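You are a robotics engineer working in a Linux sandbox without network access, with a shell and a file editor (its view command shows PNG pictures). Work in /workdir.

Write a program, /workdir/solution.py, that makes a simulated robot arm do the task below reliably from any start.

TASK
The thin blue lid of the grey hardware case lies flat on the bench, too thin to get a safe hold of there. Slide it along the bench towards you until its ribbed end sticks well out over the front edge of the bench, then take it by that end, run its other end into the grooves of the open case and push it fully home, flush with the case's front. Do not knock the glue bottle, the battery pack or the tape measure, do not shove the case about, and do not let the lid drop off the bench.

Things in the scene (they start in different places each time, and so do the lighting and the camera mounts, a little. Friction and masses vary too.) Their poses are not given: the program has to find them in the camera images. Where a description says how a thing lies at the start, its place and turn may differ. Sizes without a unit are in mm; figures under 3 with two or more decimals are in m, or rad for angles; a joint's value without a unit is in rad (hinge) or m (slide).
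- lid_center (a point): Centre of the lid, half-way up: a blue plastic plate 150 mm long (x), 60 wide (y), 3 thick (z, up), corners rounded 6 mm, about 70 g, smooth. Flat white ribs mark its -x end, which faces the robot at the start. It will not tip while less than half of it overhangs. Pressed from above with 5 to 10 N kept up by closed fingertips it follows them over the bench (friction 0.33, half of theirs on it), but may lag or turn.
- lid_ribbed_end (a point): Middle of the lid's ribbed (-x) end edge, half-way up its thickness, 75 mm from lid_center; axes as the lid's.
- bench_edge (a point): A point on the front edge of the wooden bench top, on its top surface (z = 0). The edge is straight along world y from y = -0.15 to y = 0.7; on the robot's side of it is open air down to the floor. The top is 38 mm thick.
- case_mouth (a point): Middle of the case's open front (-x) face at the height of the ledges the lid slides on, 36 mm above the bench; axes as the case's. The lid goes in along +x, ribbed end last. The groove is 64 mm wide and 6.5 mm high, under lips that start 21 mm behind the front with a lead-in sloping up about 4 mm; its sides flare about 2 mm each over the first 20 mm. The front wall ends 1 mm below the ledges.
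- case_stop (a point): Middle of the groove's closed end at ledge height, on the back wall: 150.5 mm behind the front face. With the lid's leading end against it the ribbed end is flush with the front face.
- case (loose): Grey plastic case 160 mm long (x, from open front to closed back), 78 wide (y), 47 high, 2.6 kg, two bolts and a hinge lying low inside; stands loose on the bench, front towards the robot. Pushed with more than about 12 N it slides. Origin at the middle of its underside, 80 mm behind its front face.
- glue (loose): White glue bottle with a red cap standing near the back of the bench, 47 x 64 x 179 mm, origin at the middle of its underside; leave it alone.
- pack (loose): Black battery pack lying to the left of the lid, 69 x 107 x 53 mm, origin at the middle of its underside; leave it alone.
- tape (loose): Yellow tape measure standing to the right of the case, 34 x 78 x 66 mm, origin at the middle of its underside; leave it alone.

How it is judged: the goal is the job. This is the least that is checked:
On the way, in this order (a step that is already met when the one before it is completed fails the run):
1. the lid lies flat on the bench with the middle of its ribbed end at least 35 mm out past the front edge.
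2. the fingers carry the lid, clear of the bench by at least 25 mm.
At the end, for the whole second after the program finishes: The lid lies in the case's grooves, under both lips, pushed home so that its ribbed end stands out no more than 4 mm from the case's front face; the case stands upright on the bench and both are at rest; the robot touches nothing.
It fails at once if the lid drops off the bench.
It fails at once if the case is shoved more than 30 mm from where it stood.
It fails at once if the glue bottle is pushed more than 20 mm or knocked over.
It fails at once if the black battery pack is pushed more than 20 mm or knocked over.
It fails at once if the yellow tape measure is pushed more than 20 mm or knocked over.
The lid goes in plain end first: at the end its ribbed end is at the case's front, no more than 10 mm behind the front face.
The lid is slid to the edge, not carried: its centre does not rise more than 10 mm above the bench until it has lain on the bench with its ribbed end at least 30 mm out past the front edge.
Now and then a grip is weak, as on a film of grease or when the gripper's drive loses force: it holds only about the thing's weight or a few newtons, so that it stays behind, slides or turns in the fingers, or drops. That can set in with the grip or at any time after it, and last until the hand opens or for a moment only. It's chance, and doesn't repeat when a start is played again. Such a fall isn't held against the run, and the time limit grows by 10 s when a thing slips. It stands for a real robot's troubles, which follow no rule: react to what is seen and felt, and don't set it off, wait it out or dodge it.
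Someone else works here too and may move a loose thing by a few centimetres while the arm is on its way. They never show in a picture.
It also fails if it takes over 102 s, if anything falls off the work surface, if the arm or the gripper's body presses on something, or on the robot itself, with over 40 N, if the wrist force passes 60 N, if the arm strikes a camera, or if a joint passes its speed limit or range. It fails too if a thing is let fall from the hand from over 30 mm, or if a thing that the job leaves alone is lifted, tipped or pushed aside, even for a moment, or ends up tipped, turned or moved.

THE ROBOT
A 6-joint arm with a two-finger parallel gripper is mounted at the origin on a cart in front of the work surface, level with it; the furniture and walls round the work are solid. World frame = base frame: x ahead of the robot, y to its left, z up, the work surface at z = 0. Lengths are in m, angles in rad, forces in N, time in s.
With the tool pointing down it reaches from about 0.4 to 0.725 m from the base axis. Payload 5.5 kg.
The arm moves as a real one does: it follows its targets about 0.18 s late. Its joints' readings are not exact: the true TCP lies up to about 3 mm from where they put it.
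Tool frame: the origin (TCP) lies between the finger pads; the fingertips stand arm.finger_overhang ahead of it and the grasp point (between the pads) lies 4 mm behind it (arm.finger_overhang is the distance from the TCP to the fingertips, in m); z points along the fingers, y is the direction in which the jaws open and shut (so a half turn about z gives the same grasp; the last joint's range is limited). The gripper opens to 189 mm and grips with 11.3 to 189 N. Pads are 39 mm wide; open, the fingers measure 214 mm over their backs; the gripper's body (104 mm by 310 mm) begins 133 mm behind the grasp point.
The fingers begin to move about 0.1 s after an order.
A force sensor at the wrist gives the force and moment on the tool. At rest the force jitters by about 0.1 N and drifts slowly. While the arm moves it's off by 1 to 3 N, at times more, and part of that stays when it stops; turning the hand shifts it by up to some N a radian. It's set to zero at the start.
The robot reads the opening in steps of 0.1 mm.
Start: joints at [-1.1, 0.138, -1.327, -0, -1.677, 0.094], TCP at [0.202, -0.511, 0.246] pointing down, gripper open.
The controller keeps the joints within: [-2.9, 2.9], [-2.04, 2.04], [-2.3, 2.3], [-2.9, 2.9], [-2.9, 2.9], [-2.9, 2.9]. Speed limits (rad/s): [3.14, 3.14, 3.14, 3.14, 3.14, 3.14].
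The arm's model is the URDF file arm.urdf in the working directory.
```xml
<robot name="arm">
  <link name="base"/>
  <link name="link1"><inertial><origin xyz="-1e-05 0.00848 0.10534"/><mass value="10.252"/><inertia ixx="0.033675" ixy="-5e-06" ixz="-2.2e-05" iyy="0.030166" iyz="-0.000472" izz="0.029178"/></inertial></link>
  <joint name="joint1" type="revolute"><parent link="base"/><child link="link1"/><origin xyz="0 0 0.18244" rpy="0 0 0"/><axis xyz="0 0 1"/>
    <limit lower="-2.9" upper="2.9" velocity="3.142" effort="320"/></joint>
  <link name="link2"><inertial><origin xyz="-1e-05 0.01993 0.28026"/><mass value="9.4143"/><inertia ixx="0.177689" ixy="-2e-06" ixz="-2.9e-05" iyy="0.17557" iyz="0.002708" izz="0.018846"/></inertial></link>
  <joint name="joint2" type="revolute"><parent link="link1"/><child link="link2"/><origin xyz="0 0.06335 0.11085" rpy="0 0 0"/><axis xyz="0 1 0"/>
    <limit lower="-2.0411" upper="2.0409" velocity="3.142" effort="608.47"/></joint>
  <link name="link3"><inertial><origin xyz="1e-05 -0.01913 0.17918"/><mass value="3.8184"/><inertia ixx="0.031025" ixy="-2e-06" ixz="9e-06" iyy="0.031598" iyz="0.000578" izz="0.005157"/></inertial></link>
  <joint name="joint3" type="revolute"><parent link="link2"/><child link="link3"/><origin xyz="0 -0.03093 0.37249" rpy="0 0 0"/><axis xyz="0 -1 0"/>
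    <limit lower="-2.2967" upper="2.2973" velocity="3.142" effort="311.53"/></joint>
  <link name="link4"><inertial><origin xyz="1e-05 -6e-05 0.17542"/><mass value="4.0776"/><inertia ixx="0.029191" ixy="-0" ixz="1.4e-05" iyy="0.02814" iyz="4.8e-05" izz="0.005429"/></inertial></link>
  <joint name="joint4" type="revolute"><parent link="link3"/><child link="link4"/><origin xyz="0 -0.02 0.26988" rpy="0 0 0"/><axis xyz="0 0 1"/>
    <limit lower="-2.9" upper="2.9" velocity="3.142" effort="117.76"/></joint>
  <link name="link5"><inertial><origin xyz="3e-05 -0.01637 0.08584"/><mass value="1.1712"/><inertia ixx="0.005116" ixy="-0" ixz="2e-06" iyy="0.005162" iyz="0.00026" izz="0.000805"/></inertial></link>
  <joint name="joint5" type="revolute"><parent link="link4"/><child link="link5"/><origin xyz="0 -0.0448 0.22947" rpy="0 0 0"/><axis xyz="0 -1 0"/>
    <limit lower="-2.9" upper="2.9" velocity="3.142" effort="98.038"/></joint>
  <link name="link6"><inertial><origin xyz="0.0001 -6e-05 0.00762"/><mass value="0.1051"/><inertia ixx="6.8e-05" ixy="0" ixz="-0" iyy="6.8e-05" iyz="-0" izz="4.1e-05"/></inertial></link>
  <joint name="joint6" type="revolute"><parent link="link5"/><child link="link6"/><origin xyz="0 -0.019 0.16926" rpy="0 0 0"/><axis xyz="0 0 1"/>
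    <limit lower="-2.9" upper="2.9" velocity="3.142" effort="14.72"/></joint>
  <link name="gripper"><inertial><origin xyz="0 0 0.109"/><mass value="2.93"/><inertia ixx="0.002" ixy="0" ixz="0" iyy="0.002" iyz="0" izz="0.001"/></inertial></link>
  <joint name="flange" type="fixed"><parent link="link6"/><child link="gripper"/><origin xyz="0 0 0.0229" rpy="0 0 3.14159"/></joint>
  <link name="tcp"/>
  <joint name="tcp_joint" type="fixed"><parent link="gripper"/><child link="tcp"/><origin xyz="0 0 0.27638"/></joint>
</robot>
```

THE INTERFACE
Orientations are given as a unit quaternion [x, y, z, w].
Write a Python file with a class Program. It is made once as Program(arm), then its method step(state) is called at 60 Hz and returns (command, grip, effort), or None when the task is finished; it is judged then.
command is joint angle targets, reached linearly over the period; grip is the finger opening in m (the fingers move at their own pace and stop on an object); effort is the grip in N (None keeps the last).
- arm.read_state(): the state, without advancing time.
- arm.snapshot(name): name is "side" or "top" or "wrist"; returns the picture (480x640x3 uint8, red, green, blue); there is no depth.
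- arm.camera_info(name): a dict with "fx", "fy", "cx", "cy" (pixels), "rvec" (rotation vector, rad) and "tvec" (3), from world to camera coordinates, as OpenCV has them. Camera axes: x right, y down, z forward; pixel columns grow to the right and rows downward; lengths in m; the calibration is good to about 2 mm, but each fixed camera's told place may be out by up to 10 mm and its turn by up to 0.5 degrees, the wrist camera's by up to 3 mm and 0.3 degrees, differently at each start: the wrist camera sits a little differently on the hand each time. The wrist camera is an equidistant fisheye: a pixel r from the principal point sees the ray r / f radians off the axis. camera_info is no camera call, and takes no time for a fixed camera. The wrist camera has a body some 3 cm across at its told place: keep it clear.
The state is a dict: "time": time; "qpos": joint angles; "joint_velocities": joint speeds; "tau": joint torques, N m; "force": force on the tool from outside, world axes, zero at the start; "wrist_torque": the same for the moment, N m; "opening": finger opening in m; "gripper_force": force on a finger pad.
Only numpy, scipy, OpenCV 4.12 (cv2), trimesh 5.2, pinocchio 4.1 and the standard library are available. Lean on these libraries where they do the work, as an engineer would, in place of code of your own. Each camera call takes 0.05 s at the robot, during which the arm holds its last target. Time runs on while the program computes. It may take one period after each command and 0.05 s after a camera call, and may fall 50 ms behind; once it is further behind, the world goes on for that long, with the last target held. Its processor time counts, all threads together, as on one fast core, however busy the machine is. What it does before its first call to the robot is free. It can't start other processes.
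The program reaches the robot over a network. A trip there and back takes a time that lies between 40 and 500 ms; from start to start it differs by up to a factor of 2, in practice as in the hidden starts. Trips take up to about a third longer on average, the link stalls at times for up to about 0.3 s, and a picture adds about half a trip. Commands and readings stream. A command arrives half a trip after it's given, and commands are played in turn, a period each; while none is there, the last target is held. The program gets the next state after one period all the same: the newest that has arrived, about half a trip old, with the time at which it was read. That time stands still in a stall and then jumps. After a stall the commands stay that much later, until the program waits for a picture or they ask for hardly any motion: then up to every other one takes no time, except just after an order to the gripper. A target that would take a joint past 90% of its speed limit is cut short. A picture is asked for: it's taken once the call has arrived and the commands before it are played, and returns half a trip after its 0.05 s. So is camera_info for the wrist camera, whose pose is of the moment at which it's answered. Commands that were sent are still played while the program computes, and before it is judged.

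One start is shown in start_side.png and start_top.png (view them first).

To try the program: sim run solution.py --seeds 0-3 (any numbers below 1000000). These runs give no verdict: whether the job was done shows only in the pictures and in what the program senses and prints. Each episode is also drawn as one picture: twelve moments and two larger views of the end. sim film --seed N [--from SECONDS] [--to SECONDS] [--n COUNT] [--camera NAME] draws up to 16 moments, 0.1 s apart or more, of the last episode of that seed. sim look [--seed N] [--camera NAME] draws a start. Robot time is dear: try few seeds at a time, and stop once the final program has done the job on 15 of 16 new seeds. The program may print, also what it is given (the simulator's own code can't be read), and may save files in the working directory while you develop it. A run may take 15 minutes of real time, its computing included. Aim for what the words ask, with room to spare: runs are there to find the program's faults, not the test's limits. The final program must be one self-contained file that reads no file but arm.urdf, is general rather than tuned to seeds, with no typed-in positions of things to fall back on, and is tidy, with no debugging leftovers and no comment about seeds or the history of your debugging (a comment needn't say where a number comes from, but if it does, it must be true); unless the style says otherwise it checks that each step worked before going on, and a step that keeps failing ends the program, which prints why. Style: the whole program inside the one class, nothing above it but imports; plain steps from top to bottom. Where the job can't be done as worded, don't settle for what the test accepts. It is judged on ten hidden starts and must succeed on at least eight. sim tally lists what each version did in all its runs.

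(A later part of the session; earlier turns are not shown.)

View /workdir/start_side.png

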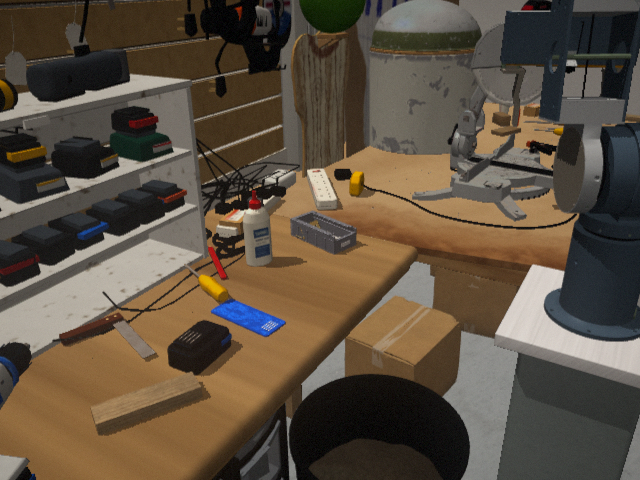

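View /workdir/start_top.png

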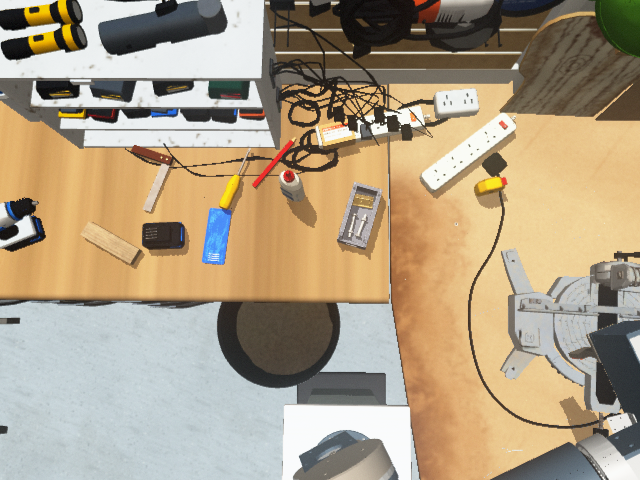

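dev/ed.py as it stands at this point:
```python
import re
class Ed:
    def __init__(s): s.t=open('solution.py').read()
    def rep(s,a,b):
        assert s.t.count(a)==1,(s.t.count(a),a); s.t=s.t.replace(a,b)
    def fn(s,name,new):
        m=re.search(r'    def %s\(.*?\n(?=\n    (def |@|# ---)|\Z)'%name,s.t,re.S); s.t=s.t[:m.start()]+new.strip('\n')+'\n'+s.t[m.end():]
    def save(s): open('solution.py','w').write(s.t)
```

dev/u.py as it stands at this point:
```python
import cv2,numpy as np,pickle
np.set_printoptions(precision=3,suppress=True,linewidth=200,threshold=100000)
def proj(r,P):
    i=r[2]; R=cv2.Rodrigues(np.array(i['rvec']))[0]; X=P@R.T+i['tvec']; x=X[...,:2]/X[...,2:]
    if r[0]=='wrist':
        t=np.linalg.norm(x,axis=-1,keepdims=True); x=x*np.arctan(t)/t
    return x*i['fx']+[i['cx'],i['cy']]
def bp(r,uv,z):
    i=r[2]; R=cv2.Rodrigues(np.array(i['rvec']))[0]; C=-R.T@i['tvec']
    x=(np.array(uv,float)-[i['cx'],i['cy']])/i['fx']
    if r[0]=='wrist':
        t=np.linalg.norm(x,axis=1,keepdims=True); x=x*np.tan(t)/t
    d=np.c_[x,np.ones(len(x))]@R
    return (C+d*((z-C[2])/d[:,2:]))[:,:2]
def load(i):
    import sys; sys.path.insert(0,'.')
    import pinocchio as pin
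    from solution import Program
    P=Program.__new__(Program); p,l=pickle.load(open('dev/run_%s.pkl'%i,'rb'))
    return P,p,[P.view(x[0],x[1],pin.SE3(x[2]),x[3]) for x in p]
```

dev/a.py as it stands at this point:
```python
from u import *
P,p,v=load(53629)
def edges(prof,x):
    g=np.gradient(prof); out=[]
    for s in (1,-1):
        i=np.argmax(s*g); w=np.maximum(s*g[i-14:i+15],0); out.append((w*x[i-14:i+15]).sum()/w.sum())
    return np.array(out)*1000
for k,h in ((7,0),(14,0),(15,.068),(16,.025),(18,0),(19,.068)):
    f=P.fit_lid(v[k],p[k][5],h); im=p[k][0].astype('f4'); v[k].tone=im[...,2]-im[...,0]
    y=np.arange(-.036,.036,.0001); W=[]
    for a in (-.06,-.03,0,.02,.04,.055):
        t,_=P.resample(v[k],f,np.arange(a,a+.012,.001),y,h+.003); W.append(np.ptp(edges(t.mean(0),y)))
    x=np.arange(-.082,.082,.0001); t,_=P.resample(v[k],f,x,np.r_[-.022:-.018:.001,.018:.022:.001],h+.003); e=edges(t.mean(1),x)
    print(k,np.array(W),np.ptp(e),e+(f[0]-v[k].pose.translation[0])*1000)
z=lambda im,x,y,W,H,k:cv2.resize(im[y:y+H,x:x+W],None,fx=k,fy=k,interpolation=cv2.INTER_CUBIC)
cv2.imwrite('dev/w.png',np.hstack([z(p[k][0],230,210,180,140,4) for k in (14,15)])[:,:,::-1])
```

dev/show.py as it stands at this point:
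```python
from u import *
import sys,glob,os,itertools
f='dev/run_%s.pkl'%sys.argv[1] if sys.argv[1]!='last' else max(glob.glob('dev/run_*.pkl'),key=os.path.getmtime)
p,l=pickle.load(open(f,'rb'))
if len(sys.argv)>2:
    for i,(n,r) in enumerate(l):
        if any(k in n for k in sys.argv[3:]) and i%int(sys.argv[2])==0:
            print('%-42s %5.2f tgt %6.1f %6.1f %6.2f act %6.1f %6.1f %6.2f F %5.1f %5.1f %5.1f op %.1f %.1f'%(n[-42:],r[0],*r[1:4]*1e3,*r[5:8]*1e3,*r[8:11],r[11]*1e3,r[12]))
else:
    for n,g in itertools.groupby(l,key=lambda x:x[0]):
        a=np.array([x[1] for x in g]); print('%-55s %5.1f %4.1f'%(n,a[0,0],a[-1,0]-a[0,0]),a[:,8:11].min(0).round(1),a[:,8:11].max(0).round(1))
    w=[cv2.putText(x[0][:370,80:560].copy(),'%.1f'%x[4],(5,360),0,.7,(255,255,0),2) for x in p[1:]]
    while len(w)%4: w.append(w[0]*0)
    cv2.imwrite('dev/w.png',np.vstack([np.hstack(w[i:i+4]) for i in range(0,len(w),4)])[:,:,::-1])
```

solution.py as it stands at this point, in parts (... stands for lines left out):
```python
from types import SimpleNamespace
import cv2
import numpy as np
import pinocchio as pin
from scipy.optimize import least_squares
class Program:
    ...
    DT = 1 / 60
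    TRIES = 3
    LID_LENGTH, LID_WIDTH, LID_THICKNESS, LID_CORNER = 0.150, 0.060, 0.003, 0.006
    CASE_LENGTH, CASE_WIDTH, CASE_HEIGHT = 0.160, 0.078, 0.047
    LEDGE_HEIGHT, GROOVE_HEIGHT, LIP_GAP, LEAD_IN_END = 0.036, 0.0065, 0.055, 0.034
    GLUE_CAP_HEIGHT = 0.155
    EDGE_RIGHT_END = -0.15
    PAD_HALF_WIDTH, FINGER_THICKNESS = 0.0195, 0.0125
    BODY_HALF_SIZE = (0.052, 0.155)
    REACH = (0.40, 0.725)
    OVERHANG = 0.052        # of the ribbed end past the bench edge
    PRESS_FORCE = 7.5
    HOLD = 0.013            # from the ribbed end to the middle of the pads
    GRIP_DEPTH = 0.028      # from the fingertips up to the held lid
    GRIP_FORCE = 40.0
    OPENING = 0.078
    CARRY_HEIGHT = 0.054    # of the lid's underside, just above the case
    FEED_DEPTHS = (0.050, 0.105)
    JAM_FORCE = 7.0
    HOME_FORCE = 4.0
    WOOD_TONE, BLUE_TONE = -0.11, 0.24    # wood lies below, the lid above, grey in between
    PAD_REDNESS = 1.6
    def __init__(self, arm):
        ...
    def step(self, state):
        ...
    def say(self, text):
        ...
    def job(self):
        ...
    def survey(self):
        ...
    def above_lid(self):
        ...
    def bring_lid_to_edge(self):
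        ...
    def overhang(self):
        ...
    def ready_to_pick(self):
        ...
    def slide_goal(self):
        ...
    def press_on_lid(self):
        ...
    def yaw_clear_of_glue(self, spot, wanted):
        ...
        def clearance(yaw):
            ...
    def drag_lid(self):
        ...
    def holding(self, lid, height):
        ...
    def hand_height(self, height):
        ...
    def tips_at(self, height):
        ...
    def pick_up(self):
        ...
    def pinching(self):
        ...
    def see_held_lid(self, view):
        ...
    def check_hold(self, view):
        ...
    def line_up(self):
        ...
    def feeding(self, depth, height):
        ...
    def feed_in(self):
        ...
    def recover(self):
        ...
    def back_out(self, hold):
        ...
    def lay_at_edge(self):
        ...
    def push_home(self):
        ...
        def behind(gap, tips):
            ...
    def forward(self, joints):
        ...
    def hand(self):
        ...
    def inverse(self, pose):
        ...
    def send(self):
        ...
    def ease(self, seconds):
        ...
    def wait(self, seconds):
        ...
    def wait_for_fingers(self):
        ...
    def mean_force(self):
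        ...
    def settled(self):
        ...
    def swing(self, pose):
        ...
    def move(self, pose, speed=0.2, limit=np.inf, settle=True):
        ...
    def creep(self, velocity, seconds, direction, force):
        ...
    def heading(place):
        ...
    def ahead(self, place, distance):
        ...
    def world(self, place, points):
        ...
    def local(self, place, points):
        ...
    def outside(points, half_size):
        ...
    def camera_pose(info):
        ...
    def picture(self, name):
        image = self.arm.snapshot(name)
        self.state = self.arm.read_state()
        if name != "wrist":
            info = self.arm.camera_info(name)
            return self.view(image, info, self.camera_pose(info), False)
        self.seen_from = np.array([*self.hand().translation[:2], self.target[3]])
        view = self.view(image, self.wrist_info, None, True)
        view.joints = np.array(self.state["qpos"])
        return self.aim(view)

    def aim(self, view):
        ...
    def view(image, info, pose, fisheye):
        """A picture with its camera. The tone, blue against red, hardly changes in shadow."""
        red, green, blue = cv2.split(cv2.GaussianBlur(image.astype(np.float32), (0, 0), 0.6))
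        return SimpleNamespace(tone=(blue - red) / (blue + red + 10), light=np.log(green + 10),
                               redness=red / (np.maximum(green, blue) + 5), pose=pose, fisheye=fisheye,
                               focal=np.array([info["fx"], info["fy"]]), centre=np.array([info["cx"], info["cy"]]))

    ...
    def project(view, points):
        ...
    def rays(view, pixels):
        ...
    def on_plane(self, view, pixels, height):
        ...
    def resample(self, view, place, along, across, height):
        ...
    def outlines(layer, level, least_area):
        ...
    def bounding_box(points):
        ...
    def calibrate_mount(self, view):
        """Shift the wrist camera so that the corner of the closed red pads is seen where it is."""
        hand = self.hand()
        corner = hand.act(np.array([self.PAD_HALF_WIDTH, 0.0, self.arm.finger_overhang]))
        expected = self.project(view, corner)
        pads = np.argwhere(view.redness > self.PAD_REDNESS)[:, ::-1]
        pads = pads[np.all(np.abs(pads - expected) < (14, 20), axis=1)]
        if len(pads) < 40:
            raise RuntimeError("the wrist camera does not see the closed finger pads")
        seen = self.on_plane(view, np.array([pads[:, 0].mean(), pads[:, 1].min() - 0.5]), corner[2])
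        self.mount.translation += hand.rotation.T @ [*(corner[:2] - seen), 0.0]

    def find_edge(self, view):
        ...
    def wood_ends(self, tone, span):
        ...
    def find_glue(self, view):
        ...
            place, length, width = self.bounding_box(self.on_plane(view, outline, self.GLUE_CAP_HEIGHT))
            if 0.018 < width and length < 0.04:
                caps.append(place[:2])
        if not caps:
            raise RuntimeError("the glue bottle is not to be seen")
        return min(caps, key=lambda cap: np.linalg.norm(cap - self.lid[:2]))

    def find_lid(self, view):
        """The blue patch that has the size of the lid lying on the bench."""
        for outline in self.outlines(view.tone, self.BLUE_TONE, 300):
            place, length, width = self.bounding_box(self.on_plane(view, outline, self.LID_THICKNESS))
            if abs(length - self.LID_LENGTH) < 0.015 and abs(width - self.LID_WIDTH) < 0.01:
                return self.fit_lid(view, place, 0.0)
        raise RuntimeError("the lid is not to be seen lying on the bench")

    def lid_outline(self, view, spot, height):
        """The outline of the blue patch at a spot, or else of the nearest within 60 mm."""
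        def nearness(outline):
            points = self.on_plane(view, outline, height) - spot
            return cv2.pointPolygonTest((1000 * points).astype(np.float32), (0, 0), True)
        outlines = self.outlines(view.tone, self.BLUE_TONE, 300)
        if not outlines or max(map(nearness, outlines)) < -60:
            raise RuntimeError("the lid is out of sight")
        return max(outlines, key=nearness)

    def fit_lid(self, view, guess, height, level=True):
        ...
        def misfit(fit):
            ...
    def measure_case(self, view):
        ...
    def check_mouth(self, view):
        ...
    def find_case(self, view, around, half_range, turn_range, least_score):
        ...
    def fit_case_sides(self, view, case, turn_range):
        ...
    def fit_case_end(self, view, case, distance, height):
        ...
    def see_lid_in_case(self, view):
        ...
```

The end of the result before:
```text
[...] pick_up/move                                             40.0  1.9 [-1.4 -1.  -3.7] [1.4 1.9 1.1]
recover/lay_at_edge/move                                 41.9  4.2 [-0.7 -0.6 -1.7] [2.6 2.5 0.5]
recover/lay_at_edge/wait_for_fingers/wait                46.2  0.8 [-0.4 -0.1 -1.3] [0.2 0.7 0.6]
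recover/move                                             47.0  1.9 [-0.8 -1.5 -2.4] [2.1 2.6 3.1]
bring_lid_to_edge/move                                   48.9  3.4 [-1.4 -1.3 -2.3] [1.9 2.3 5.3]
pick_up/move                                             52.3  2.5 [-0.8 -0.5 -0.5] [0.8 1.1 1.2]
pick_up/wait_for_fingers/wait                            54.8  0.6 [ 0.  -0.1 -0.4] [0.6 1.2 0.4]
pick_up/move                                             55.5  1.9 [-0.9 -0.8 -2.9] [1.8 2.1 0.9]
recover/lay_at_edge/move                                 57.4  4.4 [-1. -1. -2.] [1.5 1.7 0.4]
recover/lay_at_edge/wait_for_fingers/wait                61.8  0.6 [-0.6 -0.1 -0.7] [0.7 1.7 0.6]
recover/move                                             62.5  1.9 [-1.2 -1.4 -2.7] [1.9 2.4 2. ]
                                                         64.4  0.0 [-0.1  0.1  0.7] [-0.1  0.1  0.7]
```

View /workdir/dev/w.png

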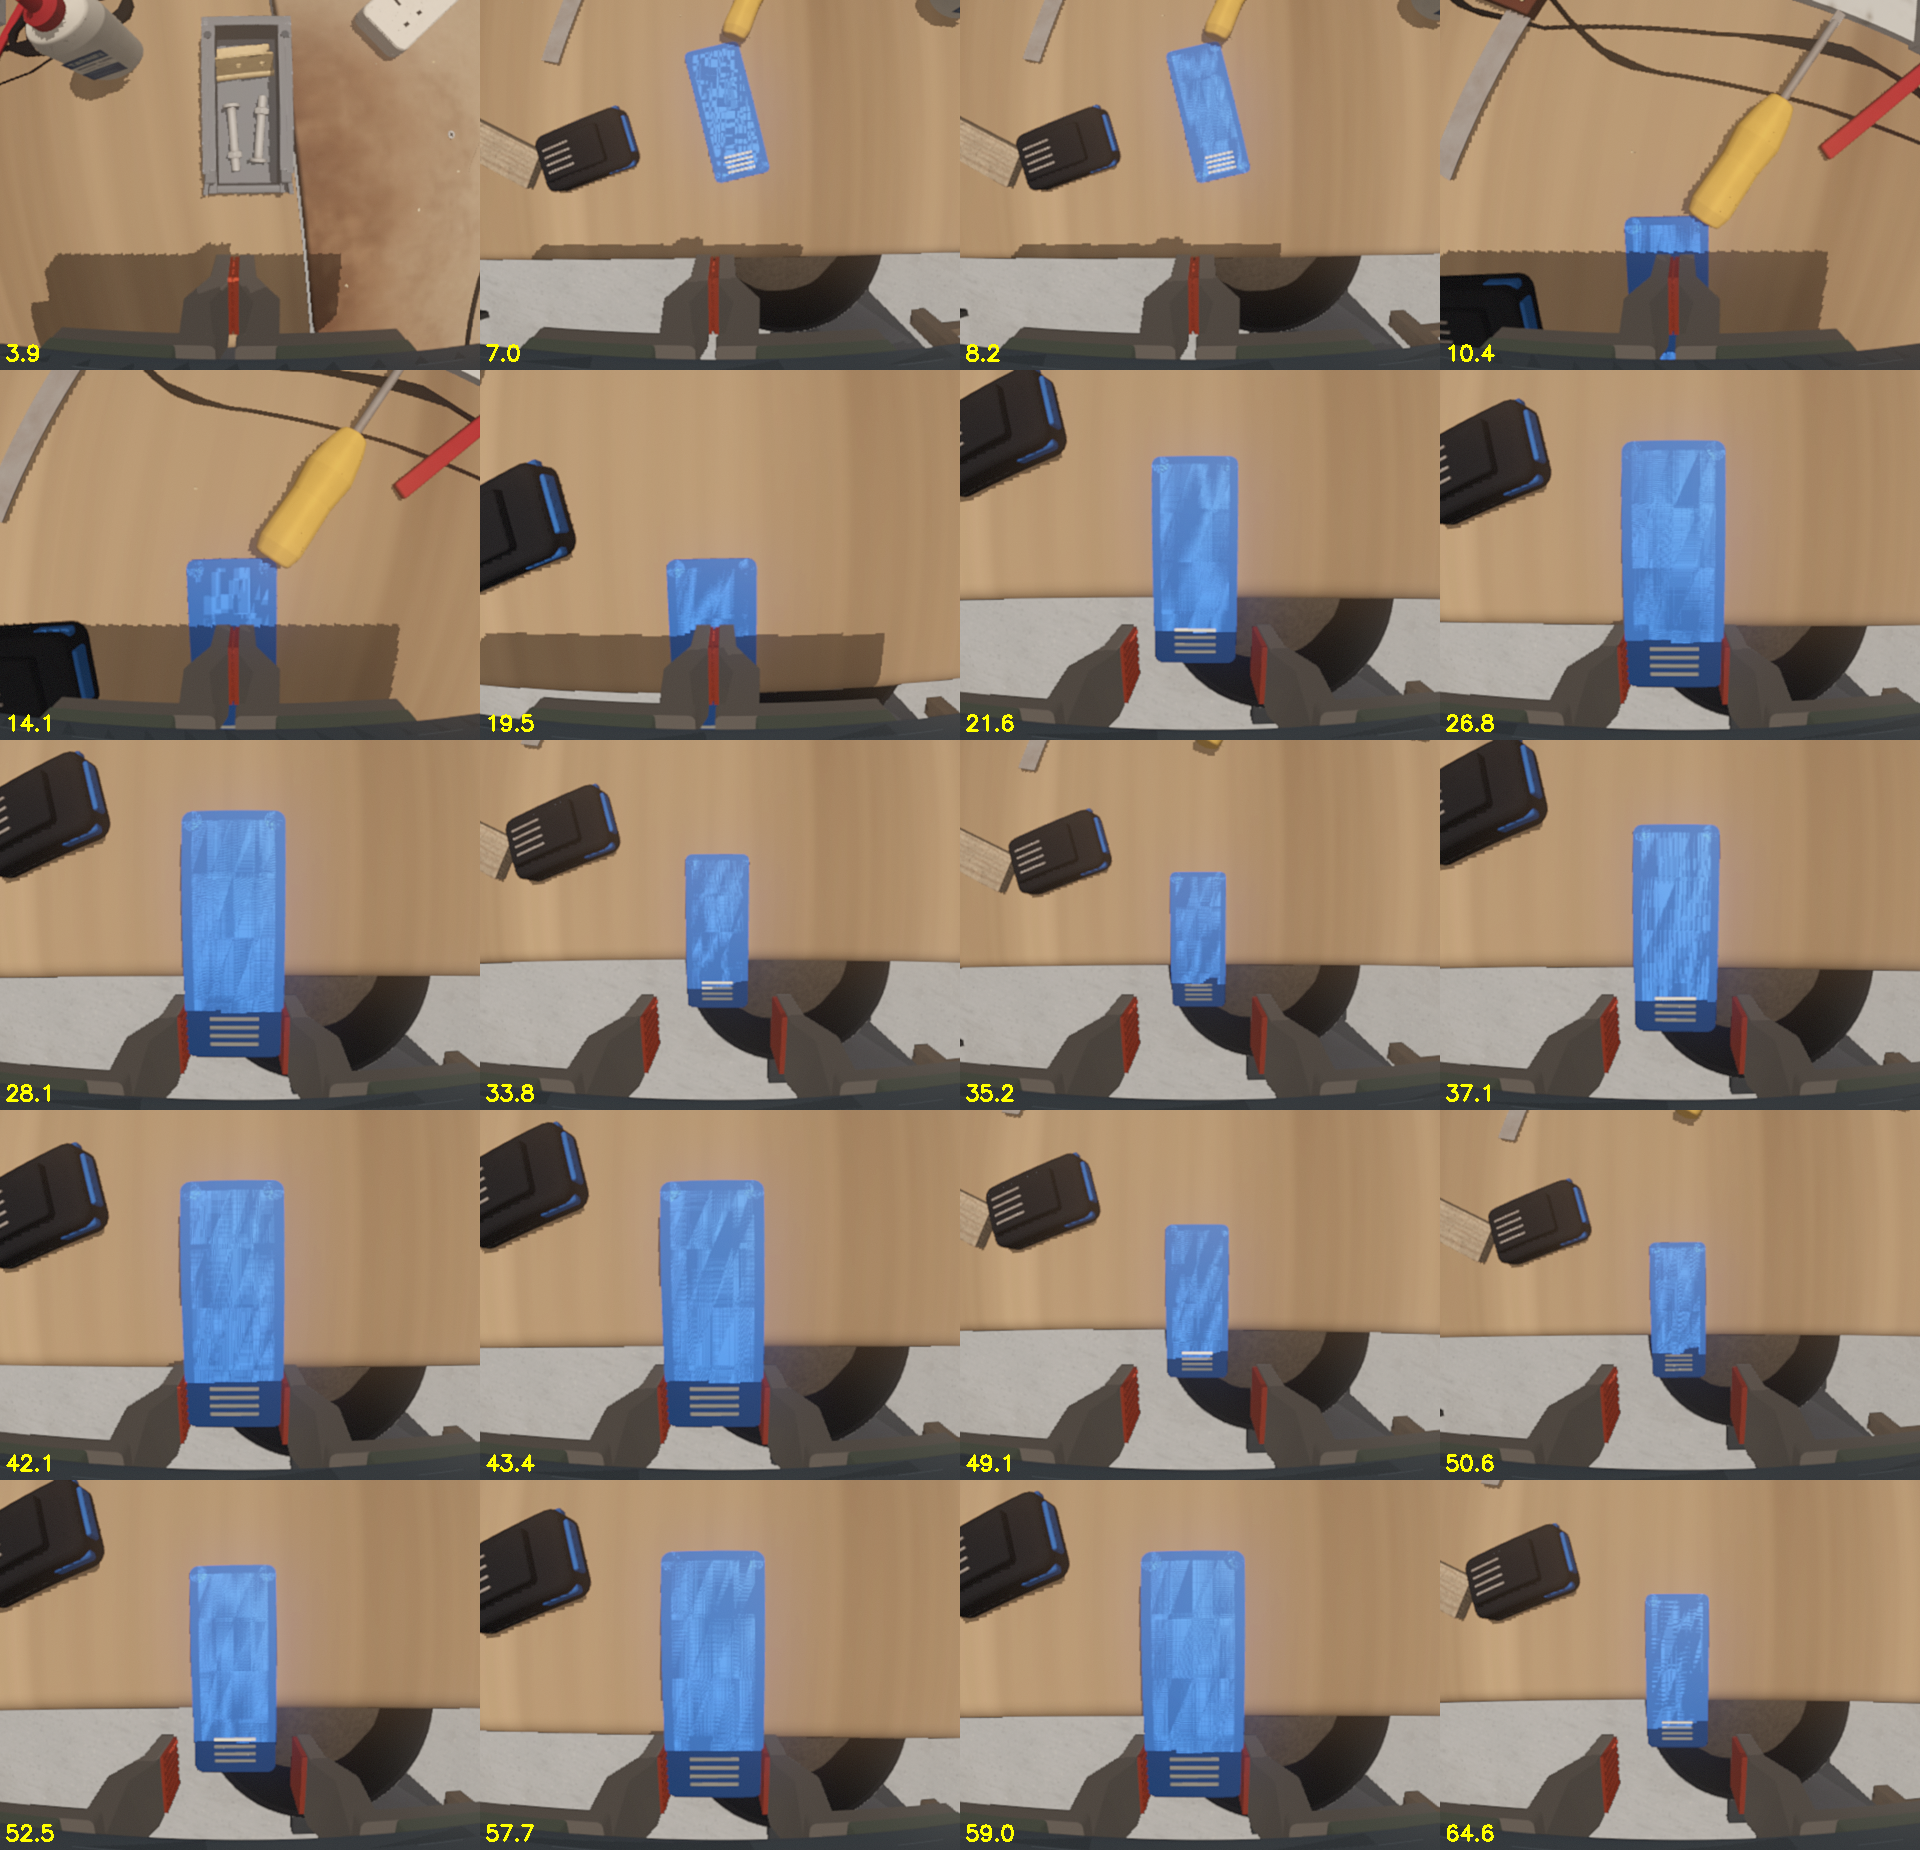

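```bash
cd /workdir; cat > dev/e3.py <<'E'
from ed import Ed
e=Ed()
e.rep("light=np.log(green + 10),","light=np.log(green + 10), blueness=blue - red,")
e.rep("in self.outlines(view.tone, self.BLUE_TONE, 300):","in self.blue_outlines(view):")
e.rep("= self.outlines(view.tone, self.BLUE_TONE, 300)","= self.blue_outlines(view)")
e.rep("    def find_lid(self",'''    def blue_outlines(self, view):
        """Outlines of the blue patches, drawn half-way between the colours on their two sides."""
        near = np.ones((5, 5))
        blue = (view.tone > self.BLUE_TONE).astype(np.float32)
        high, low = cv2.dilate(view.blueness, near), cv2.erode(view.blueness, near)
        border = (cv2.morphologyEx(blue, cv2.MORPH_GRADIENT, near) > 0) & (high - low > 20)
        return self.outlines(np.where(border, (view.blueness - low) / (high - low + 1e-3), blue), 0.5, 300)

    def find_lid(self''')
e.rep("self.seen_from = np.array([*self.hand().translation[:2], self.target[3]])","hand = self.hand()\n        self.seen_from = np.array([*hand.translation[:2], pin.rpy.matrixToRpy(hand.rotation)[2]])")
e.save()
E
python3 dev/e3.py; cat > dev/a.py <<'E'
from u import *
for run,ks,d in ((40790,range(2,21),.0185),(53629,(4,8,10,14,15,16,17,18,19),.0025)):
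  P,p,v=load(run)
  for k in ks:
    h=v[k].pose.translation[2]-.2362+d
    g=p[k][5]; P.lid=g+[.04,0,0]
    f=P.fit_lid(v[k],g,0,False)
    if f[3]>.015: f=P.fit_lid(v[k],g,h,False)
    print('%.1f %.1f'%(p[k][4],h*1000),f*1000,np.array(P.find_edge(v[k]))*1000)
E
python3 dev/a.py
```

```text
7.0 188.5 [574.461 346.487 242.156  -1.765  -0.531] [410.875  14.   ]
8.2 188.5 [576.691 341.569 231.74   -1.727  -0.374] [413.375   6.   ]
Traceback (most recent call last):
  File "/workdir/dev/a.py", line 9, in <module>
    print('%.1f %.1f'%(p[k][4],h*1000),f*1000,np.array(P.find_edge(v[k]))*1000)
                                                       ~~~~~~~~~~~^^^^^^
  File "/workdir/solution.py", line 592, in find_edge
    raise RuntimeError("the bench edge is not to be seen")
RuntimeError: the bench edge is not to be seen
```

```bash
cd /workdir; wc -l solution.py; grep -c "def " solution.py; cat > dev/a.py <<'E'
from u import *
for run,ks,d in ((40790,[2,3,*range(7,21)],.0185),(53629,(1,2,3,4,8,10,14,15,16,17,18,19),.0025)):
  P,p,v=load(run)
  for k in ks:
    h=v[k].pose.translation[2]-.2362+d
    g=p[k][5]; P.lid=g+[.04,0,0]
    f=P.fit_lid(v[k],g,0,False)
    if f[3]>.015: f=P.fit_lid(v[k],g,h,False)
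    R=v[k].pose.rotation
    print('%.1f %.1f'%(p[k][4],h*1000),f*1000,np.array(P.find_edge(v[k]))*1000,'camyaw %.1f'%(1000*np.arctan2(R[0,0],-R[1,0])))
E
python3 dev/a.py
```

```text
746 solution.py
72
7.0 188.5 [574.461 346.487 242.156  -1.765  -0.531] [410.875  14.   ] camyaw -0.3
8.2 188.5 [576.691 341.569 231.74   -1.727  -0.374] [413.375   6.   ] camyaw -2.8
21.6 45.1 [437.746 343.352   2.969  -1.109  -0.972] [412.294   4.   ] camyaw 1.9
26.8 54.0 [463.111 343.47   10.598  53.535  52.591] [413.147   4.   ] camyaw 10.9
28.1 54.0 [447.168 343.136   1.257  53.047  53.315] [412.624   4.   ] camyaw -0.1
33.8 140.1 [439.102 342.731   2.765  -0.095  -1.752] [412.31   2.  ] camyaw 2.7
35.2 187.6 [438.74  342.687   3.313  -2.449  -1.571] [412.476   2.   ] camyaw -0.0
37.1 45.0 [438.962 342.718   3.969  -1.098  -0.55 ] [412.271   4.   ] camyaw 9.9
42.1 54.0 [464.464 342.363  10.234  53.138  53.454] [413.378   4.   ] camyaw 2.0
43.4 54.1 [447.475 342.204   9.288  52.958  53.456] [412.503   4.   ] camyaw 0.2
49.1 140.0 [438.527 342.312  12.191  -0.973  -1.042] [412.049   2.   ] camyaw 10.5
50.6 187.6 [438.452 342.267  10.705   0.405  -2.307] [412.55   2.  ] camyaw -0.0
52.5 45.1 [438.435 342.324  12.45   -1.457  -0.262] [412.033   4.   ] camyaw -0.1
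57.7 53.9 [463.612 342.739  22.768  53.5    52.614] [413.416   4.   ] camyaw 19.4
59.0 53.9 [446.935 342.663   3.829  52.928  53.153] [412.671   4.   ] camyaw -0.1
64.6 140.0 [438.86  342.288   5.442  -0.908  -1.038] [412.103   4.   ] camyaw 5.1
3.6 172.5 [ 570.657  242.505 -235.128    0.377   -0.005] [410.297  18.   ] camyaw -0.4
3.8 172.5 [ 573.753  241.889 -235.096    0.015    0.235] [413.297  18.   ] camyaw -0.2
4.2 172.5 [ 573.796  239.585 -252.941    0.135    0.319] [413.297   2.   ] camyaw -18.1
5.4 172.5 [ 573.788  239.673 -252.619    0.25     0.08 ] [413.297   0.   ] camyaw -0.3
18.7 30.0 [436.883 237.203  -3.492   0.035   0.573] [412.724   0.   ] camyaw -5.8
25.4 171.6 [ 466.416  248.095 -143.713   -1.911    0.406] [412.427   0.   ] camyaw -0.1
36.0 30.0 [436.742 246.725  -3.97    0.212   0.995] [412.719   0.   ] camyaw -4.3
40.5 68.0 [476.915 246.203  -0.956  68.614  68.114] [413.757   0.   ] camyaw -6.6
41.8 25.0 [466.727 246.843   5.346  25.575  25.459] [413.676   0.   ] camyaw -0.1
47.1 171.8 [437.281 247.254   6.234  -1.363  -1.102] [412.08   0.  ] camyaw -0.1
49.0 30.1 [437.455 246.744   6.093   0.047   0.36 ] [412.813   0.   ] camyaw 2.0
53.4 67.9 [477.145 246.936   8.399  68.173  68.163] [413.521   0.   ] camyaw 2.2
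```

```bash
cd /workdir; grep -o "def [a-z_]*" solution.py | sort | uniq -d; sim run dev/wrap.py --seeds 1; python3 dev/show.py last; python3 dev/show.py last 12 line_up feed_in push_home | cut -c1-20,42-
```

View /workdir/dev/w.png

```text
seed 1: ran (37.08 s, 1.07 s of it while the program computed)
  peaks (forces smoothed over 0.04 s; joint_speed as a share of its limit): {'wrist_N': 7.58, 'joint_speed': 0.3}
  printed:
    id 40790
       0.3 fit_lid [0.5691 0.3525 0.2257] 
       0.3 find_case [ 0.5721 -0.0484 -0.12  ] 
       0.3 find_glue [0.7308 0.0672] 
       7.0 find_edge [0.4131 0.014 ] 
       7.0 find_edge [0.4131 0.    ] 
       7.0 find_case [ 0.5866 -0.0613 -0.12  ] 
       7.0 fit_case_sides [ 0.5866 -0.0615 -0.122   0.6602] 
       7.0 fit_case_end [ 0.585  -0.0613 -0.122   0.4484] 
       8.3 fit_lid [0.5767 0.3417 0.2325] 
       8.3 yaw_clear_of_glue [0.2325] 
       10.4 fit_lid [0.5766 0.3418 0.2274] 
       14.2 fit_lid [0.5756 0.3419 0.2272] 
       19.6 fit_lid [ 0.4368  0.3444 -0.0002] 
       21.7 fit_lid [0.4368 0.3443 0.0015] 
     21.7 s  The ribbed end overhangs by 51 mm.
       26.7 fit_lid [0.4622 0.3442 0.0053 0.0532 0.0522] 
       26.7 see_held_lid [0.0008 0.0018] 
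       29.8 fit_lid [ 0.4928 -0.0497 -0.1212  0.0542  0.0519] 
       29.8 see_held_lid [-0.0003  0.0021] 
       29.8 fit_case_sides [ 0.585  -0.0617 -0.122   0.8941] 
       29.8 fit_case_end [ 0.5854 -0.0617 -0.122   0.176 ] 
     29.8 s  The case has been moved.
       32.0 fit_lid [ 0.5401 -0.0557 -0.1222  0.0536  0.0529] 
       32.0 see_held_lid [0.0004 0.0011] 
       32.0 find_case [ 0.5074 -0.0665 -0.002 ] 
       32.0 fit_case_sides [ 0.5082 -0.0549 -0.1     0.3132] 
       32.0 fit_case_end [ 0.5024 -0.0543 -0.1     0.001 ] 
       34.8 fit_lid [ 0.4776 -0.052  -0.1002  0.0539  0.0522] 
       34.8 see_held_lid [0.0001 0.0018] 
       34.8 find_case [ 0.4455 -0.0662  0.02  ] 
       34.8 fit_case_sides [ 0.4458 -0.0565 -0.08    0.2115] 
       34.8 fit_case_end [ 0.4407 -0.056  -0.08    0.0014] 
     35.6 s  Giving up: the hand pose [ 0.319 -0.044  0.036 -0.089] is out of reach.
    herr 0.0007865552951780257 jerr 0.014000000000000054 mount [ 0.0868  0.0063 -0.2362]
seed 1 drawn, picture: /workdir/pics/film_19_1.png
1 run
survey/move                                               2.2  4.5 [-2.1 -1.9 -3.5] [3.5 3.5 2.6]
bring_lid_to_edge/move                                    6.8  1.2 [-0.   0.4 -0.1] [0.6 0.8 0.4]
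bring_lid_to_edge/press_on_lid/move                       8.0  3.0 [-2.5 -0.5 -1.3] [2.4 2.3 3.7]
bring_lid_to_edge/press_on_lid/wait                      10.9  0.2 [-0.4 -0.1 -0.9] [1.6 0.7 0.7]
bring_lid_to_edge/press_on_lid/mean_force                11.2  0.1 [-0.5  0.4 -0.8] [0.1 0.9 0.1]
bring_lid_to_edge/press_on_lid/creep                     11.3  2.6 [-0.1 -0.1 -0.3] [1.2 1.3 1.9]
bring_lid_to_edge/drag_lid                               13.9  5.4 [ 1.2 -0.4  2.1] [2.9 1.5 7.7]
bring_lid_to_edge/move                                   19.3  2.1 [-1.8 -1.1 -3. ] [4.9 2.7 7.5]
pick_up/move                                             21.5  2.4 [-0.4 -0.1 -0.5] [1.  1.5 1.3]
pick_up/wait_for_fingers/wait                            23.9  0.6 [ 0.3 -0.3 -0.3] [0.9 1.  0.3]
pick_up/move                                             24.5  1.9 [-1.5 -0.7 -2.4] [2.  1.8 0.2]
line_up/move                                             26.4  9.2 [-1.6 -1.5 -3. ] [2.8 3.1 1.1]
                                                         35.6  0.0 [ 1.8  0.3 -0.4] [ 1.8  0.3 -0.4]
line_up/move          26.80 tgt  400.2  338.4  36.29 act  399.6  344.4  36.28 F   0.1   0.3  -0.9 op 58.2 40.0
line_up/move          27.02 tgt  401.8  319.1  36.29 act  399.9  344.0  36.27 F   0.4   0.6  -1.1 op 58.2 40.0
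line_up/move          27.23 tgt  404.3  287.7  36.29 act  402.2  341.9  37.64 F   1.1   2.7   0.5 op 58.2 40.0
line_up/move          27.43 tgt  407.6  246.5  36.29 act  401.9  324.0  37.32 F  -0.2   1.8  -1.3 op 58.2 40.0
line_up/move          27.62 tgt  411.5  198.4  36.29 act  403.7  296.4  36.79 F   1.0   1.6  -0.6 op 58.2 40.0
line_up/move          27.79 tgt  415.6  146.9  36.29 act  406.4  264.9  36.69 F  -1.1   0.8   0.3 op 58.2 40.0
line_up/move          28.02 tgt  419.7   95.7  36.29 act  411.0  211.9  36.74 F   0.4   2.1  -1.0 op 58.2 40.0
line_up/move          28.23 tgt  423.5   48.5  36.29 act  416.2  159.8  36.73 F   0.8   0.4  -0.5 op 58.2 40.0
line_up/move          28.39 tgt  426.6    8.7  36.29 act  420.3  119.5  36.68 F   0.7  -0.5  -0.8 op 58.2 40.0
line_up/move          28.63 tgt  429.0  -20.8  36.29 act  425.1   60.8  36.59 F  -0.3  -1.1  -1.1 op 58.2 40.0
line_up/move          28.82 tgt  430.4  -37.9  36.29 act  427.9   22.2  36.55 F   1.0   0.5  -1.1 op 58.2 40.0
line_up/move          29.02 tgt  430.7  -41.8  36.29 act  427.9  -12.3  35.85 F   1.0  -0.3  -0.5 op 58.2 40.0
line_up/move          29.22 tgt  430.7  -41.8  36.29 act  427.8  -32.4  34.51 F  -0.7   0.0  -1.5 op 58.2 40.0
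line_up/move          29.43 tgt  430.7  -41.8  36.29 act  429.9  -40.7  35.69 F   0.5   0.4  -0.9 op 58.2 40.0
line_up/move          29.86 tgt  430.7  -41.9  36.29 act  430.6  -41.6  36.21 F   0.5   0.7  -0.5 op 58.2 40.0
line_up/move          30.05 tgt  433.2  -42.2  36.29 act  430.7  -41.7  36.25 F   0.1   0.5  -0.6 op 58.2 40.0
line_up/move          30.25 tgt  438.9  -42.9  36.29 act  431.4  -41.8  36.27 F  -0.1   1.0  -0.6 op 58.2 40.0
line_up/move          30.46 tgt  447.1  -43.9  36.29 act  434.7  -42.3  36.27 F   0.4   0.8  -1.2 op 58.2 40.0
line_up/move          30.66 tgt  456.4  -45.0  36.29 act  440.6  -43.1  36.27 F  -0.1   0.7  -0.8 op 58.2 40.0
line_up/move          30.86 tgt  465.4  -46.1  36.29 act  449.6  -44.1  36.28 F   0.3   0.2  -0.6 op 58.2 40.0
line_up/move          31.05 tgt  472.7  -47.0  36.29 act  457.9  -45.1  36.28 F  -0.1   0.9  -1.2 op 58.2 40.0
line_up/move          31.26 tgt  477.1  -47.5  36.29 act  466.9  -46.2  36.29 F   0.3   0.6  -0.4 op 58.2 40.0
line_up/move          31.44 tgt  478.2  -47.7  36.29 act  473.1  -46.9  36.29 F   0.3   0.5  -0.1 op 58.2 40.0
line_up/move          31.66 tgt  478.2  -47.7  36.29 act  477.2  -47.4  36.29 F   0.4   0.3  -1.0 op 58.2 40.0
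line_up/move          32.28 tgt  477.8  -47.6  36.29 act  478.2  -47.5  36.28 F  -0.2   0.8  -0.9 op 58.2 40.0
line_up/move          32.47 tgt  474.6  -47.5  36.29 act  478.2  -47.5  36.26 F  -0.2   0.8  -0.7 op 58.2 40.0
line_up/move          32.67 tgt  468.7  -47.3  36.29 act  478.3  -47.9  36.50 F  -0.3   0.7  -1.9 op 58.2 40.0
line_up/move          32.88 tgt  460.5  -46.9  36.29 act  475.7  -47.9  37.95 F   0.1   0.7   0.2 op 58.2 40.0
line_up/move          33.08 tgt  451.0  -46.5  36.29 act  467.6  -48.0  36.94 F  -0.2   0.2  -0.8 op 58.2 40.0
line_up/move          33.28 tgt  441.0  -46.1  36.29 act  458.3  -48.1  36.58 F   1.2   0.1  -0.5 op 58.2 40.0
line_up/move          33.45 tgt  431.6  -45.7  36.29 act  450.5  -47.4  36.46 F   0.9   0.8  -0.5 op 58.2 40.0
line_up/move          33.68 tgt  423.8  -45.4  36.29 act  438.9  -46.4  36.41 F   0.5   1.1  -0.4 op 58.2 40.0
line_up/move          33.88 tgt  418.2  -45.1  36.29 act  429.9  -45.9  36.37 F  -0.0   0.4  -0.3 op 58.2 40.0
line_up/move          34.08 tgt  415.6  -45.0  36.29 act  422.2  -45.5  36.35 F   0.0   0.6  -1.1 op 58.2 40.0
line_up/move          34.27 tgt  415.4  -45.0  36.29 act  417.8  -45.4  36.33 F  -0.2   0.5  -0.7 op 58.2 40.0
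line_up/move          34.47 tgt  415.4  -45.0  36.29 act  415.8  -45.3  36.32 F  -0.1   0.1  -0.6 op 58.2 40.0
line_up/move          35.16 tgt  403.8  -44.9  36.29 act  415.5  -45.3  36.32 F   0.2   0.3  -0.5 op 58.2 40.0
line_up/move          35.36 tgt  373.1  -44.4  36.29 act  412.2  -45.3  36.31 F   1.4  -0.2  -1.2 op 58.2 40.0
line_up/move          35.56 tgt  334.3  -43.8  36.29 act  393.0  -44.9  36.56 F   2.5   0.3  -0.6 op 58.2 40.0
```

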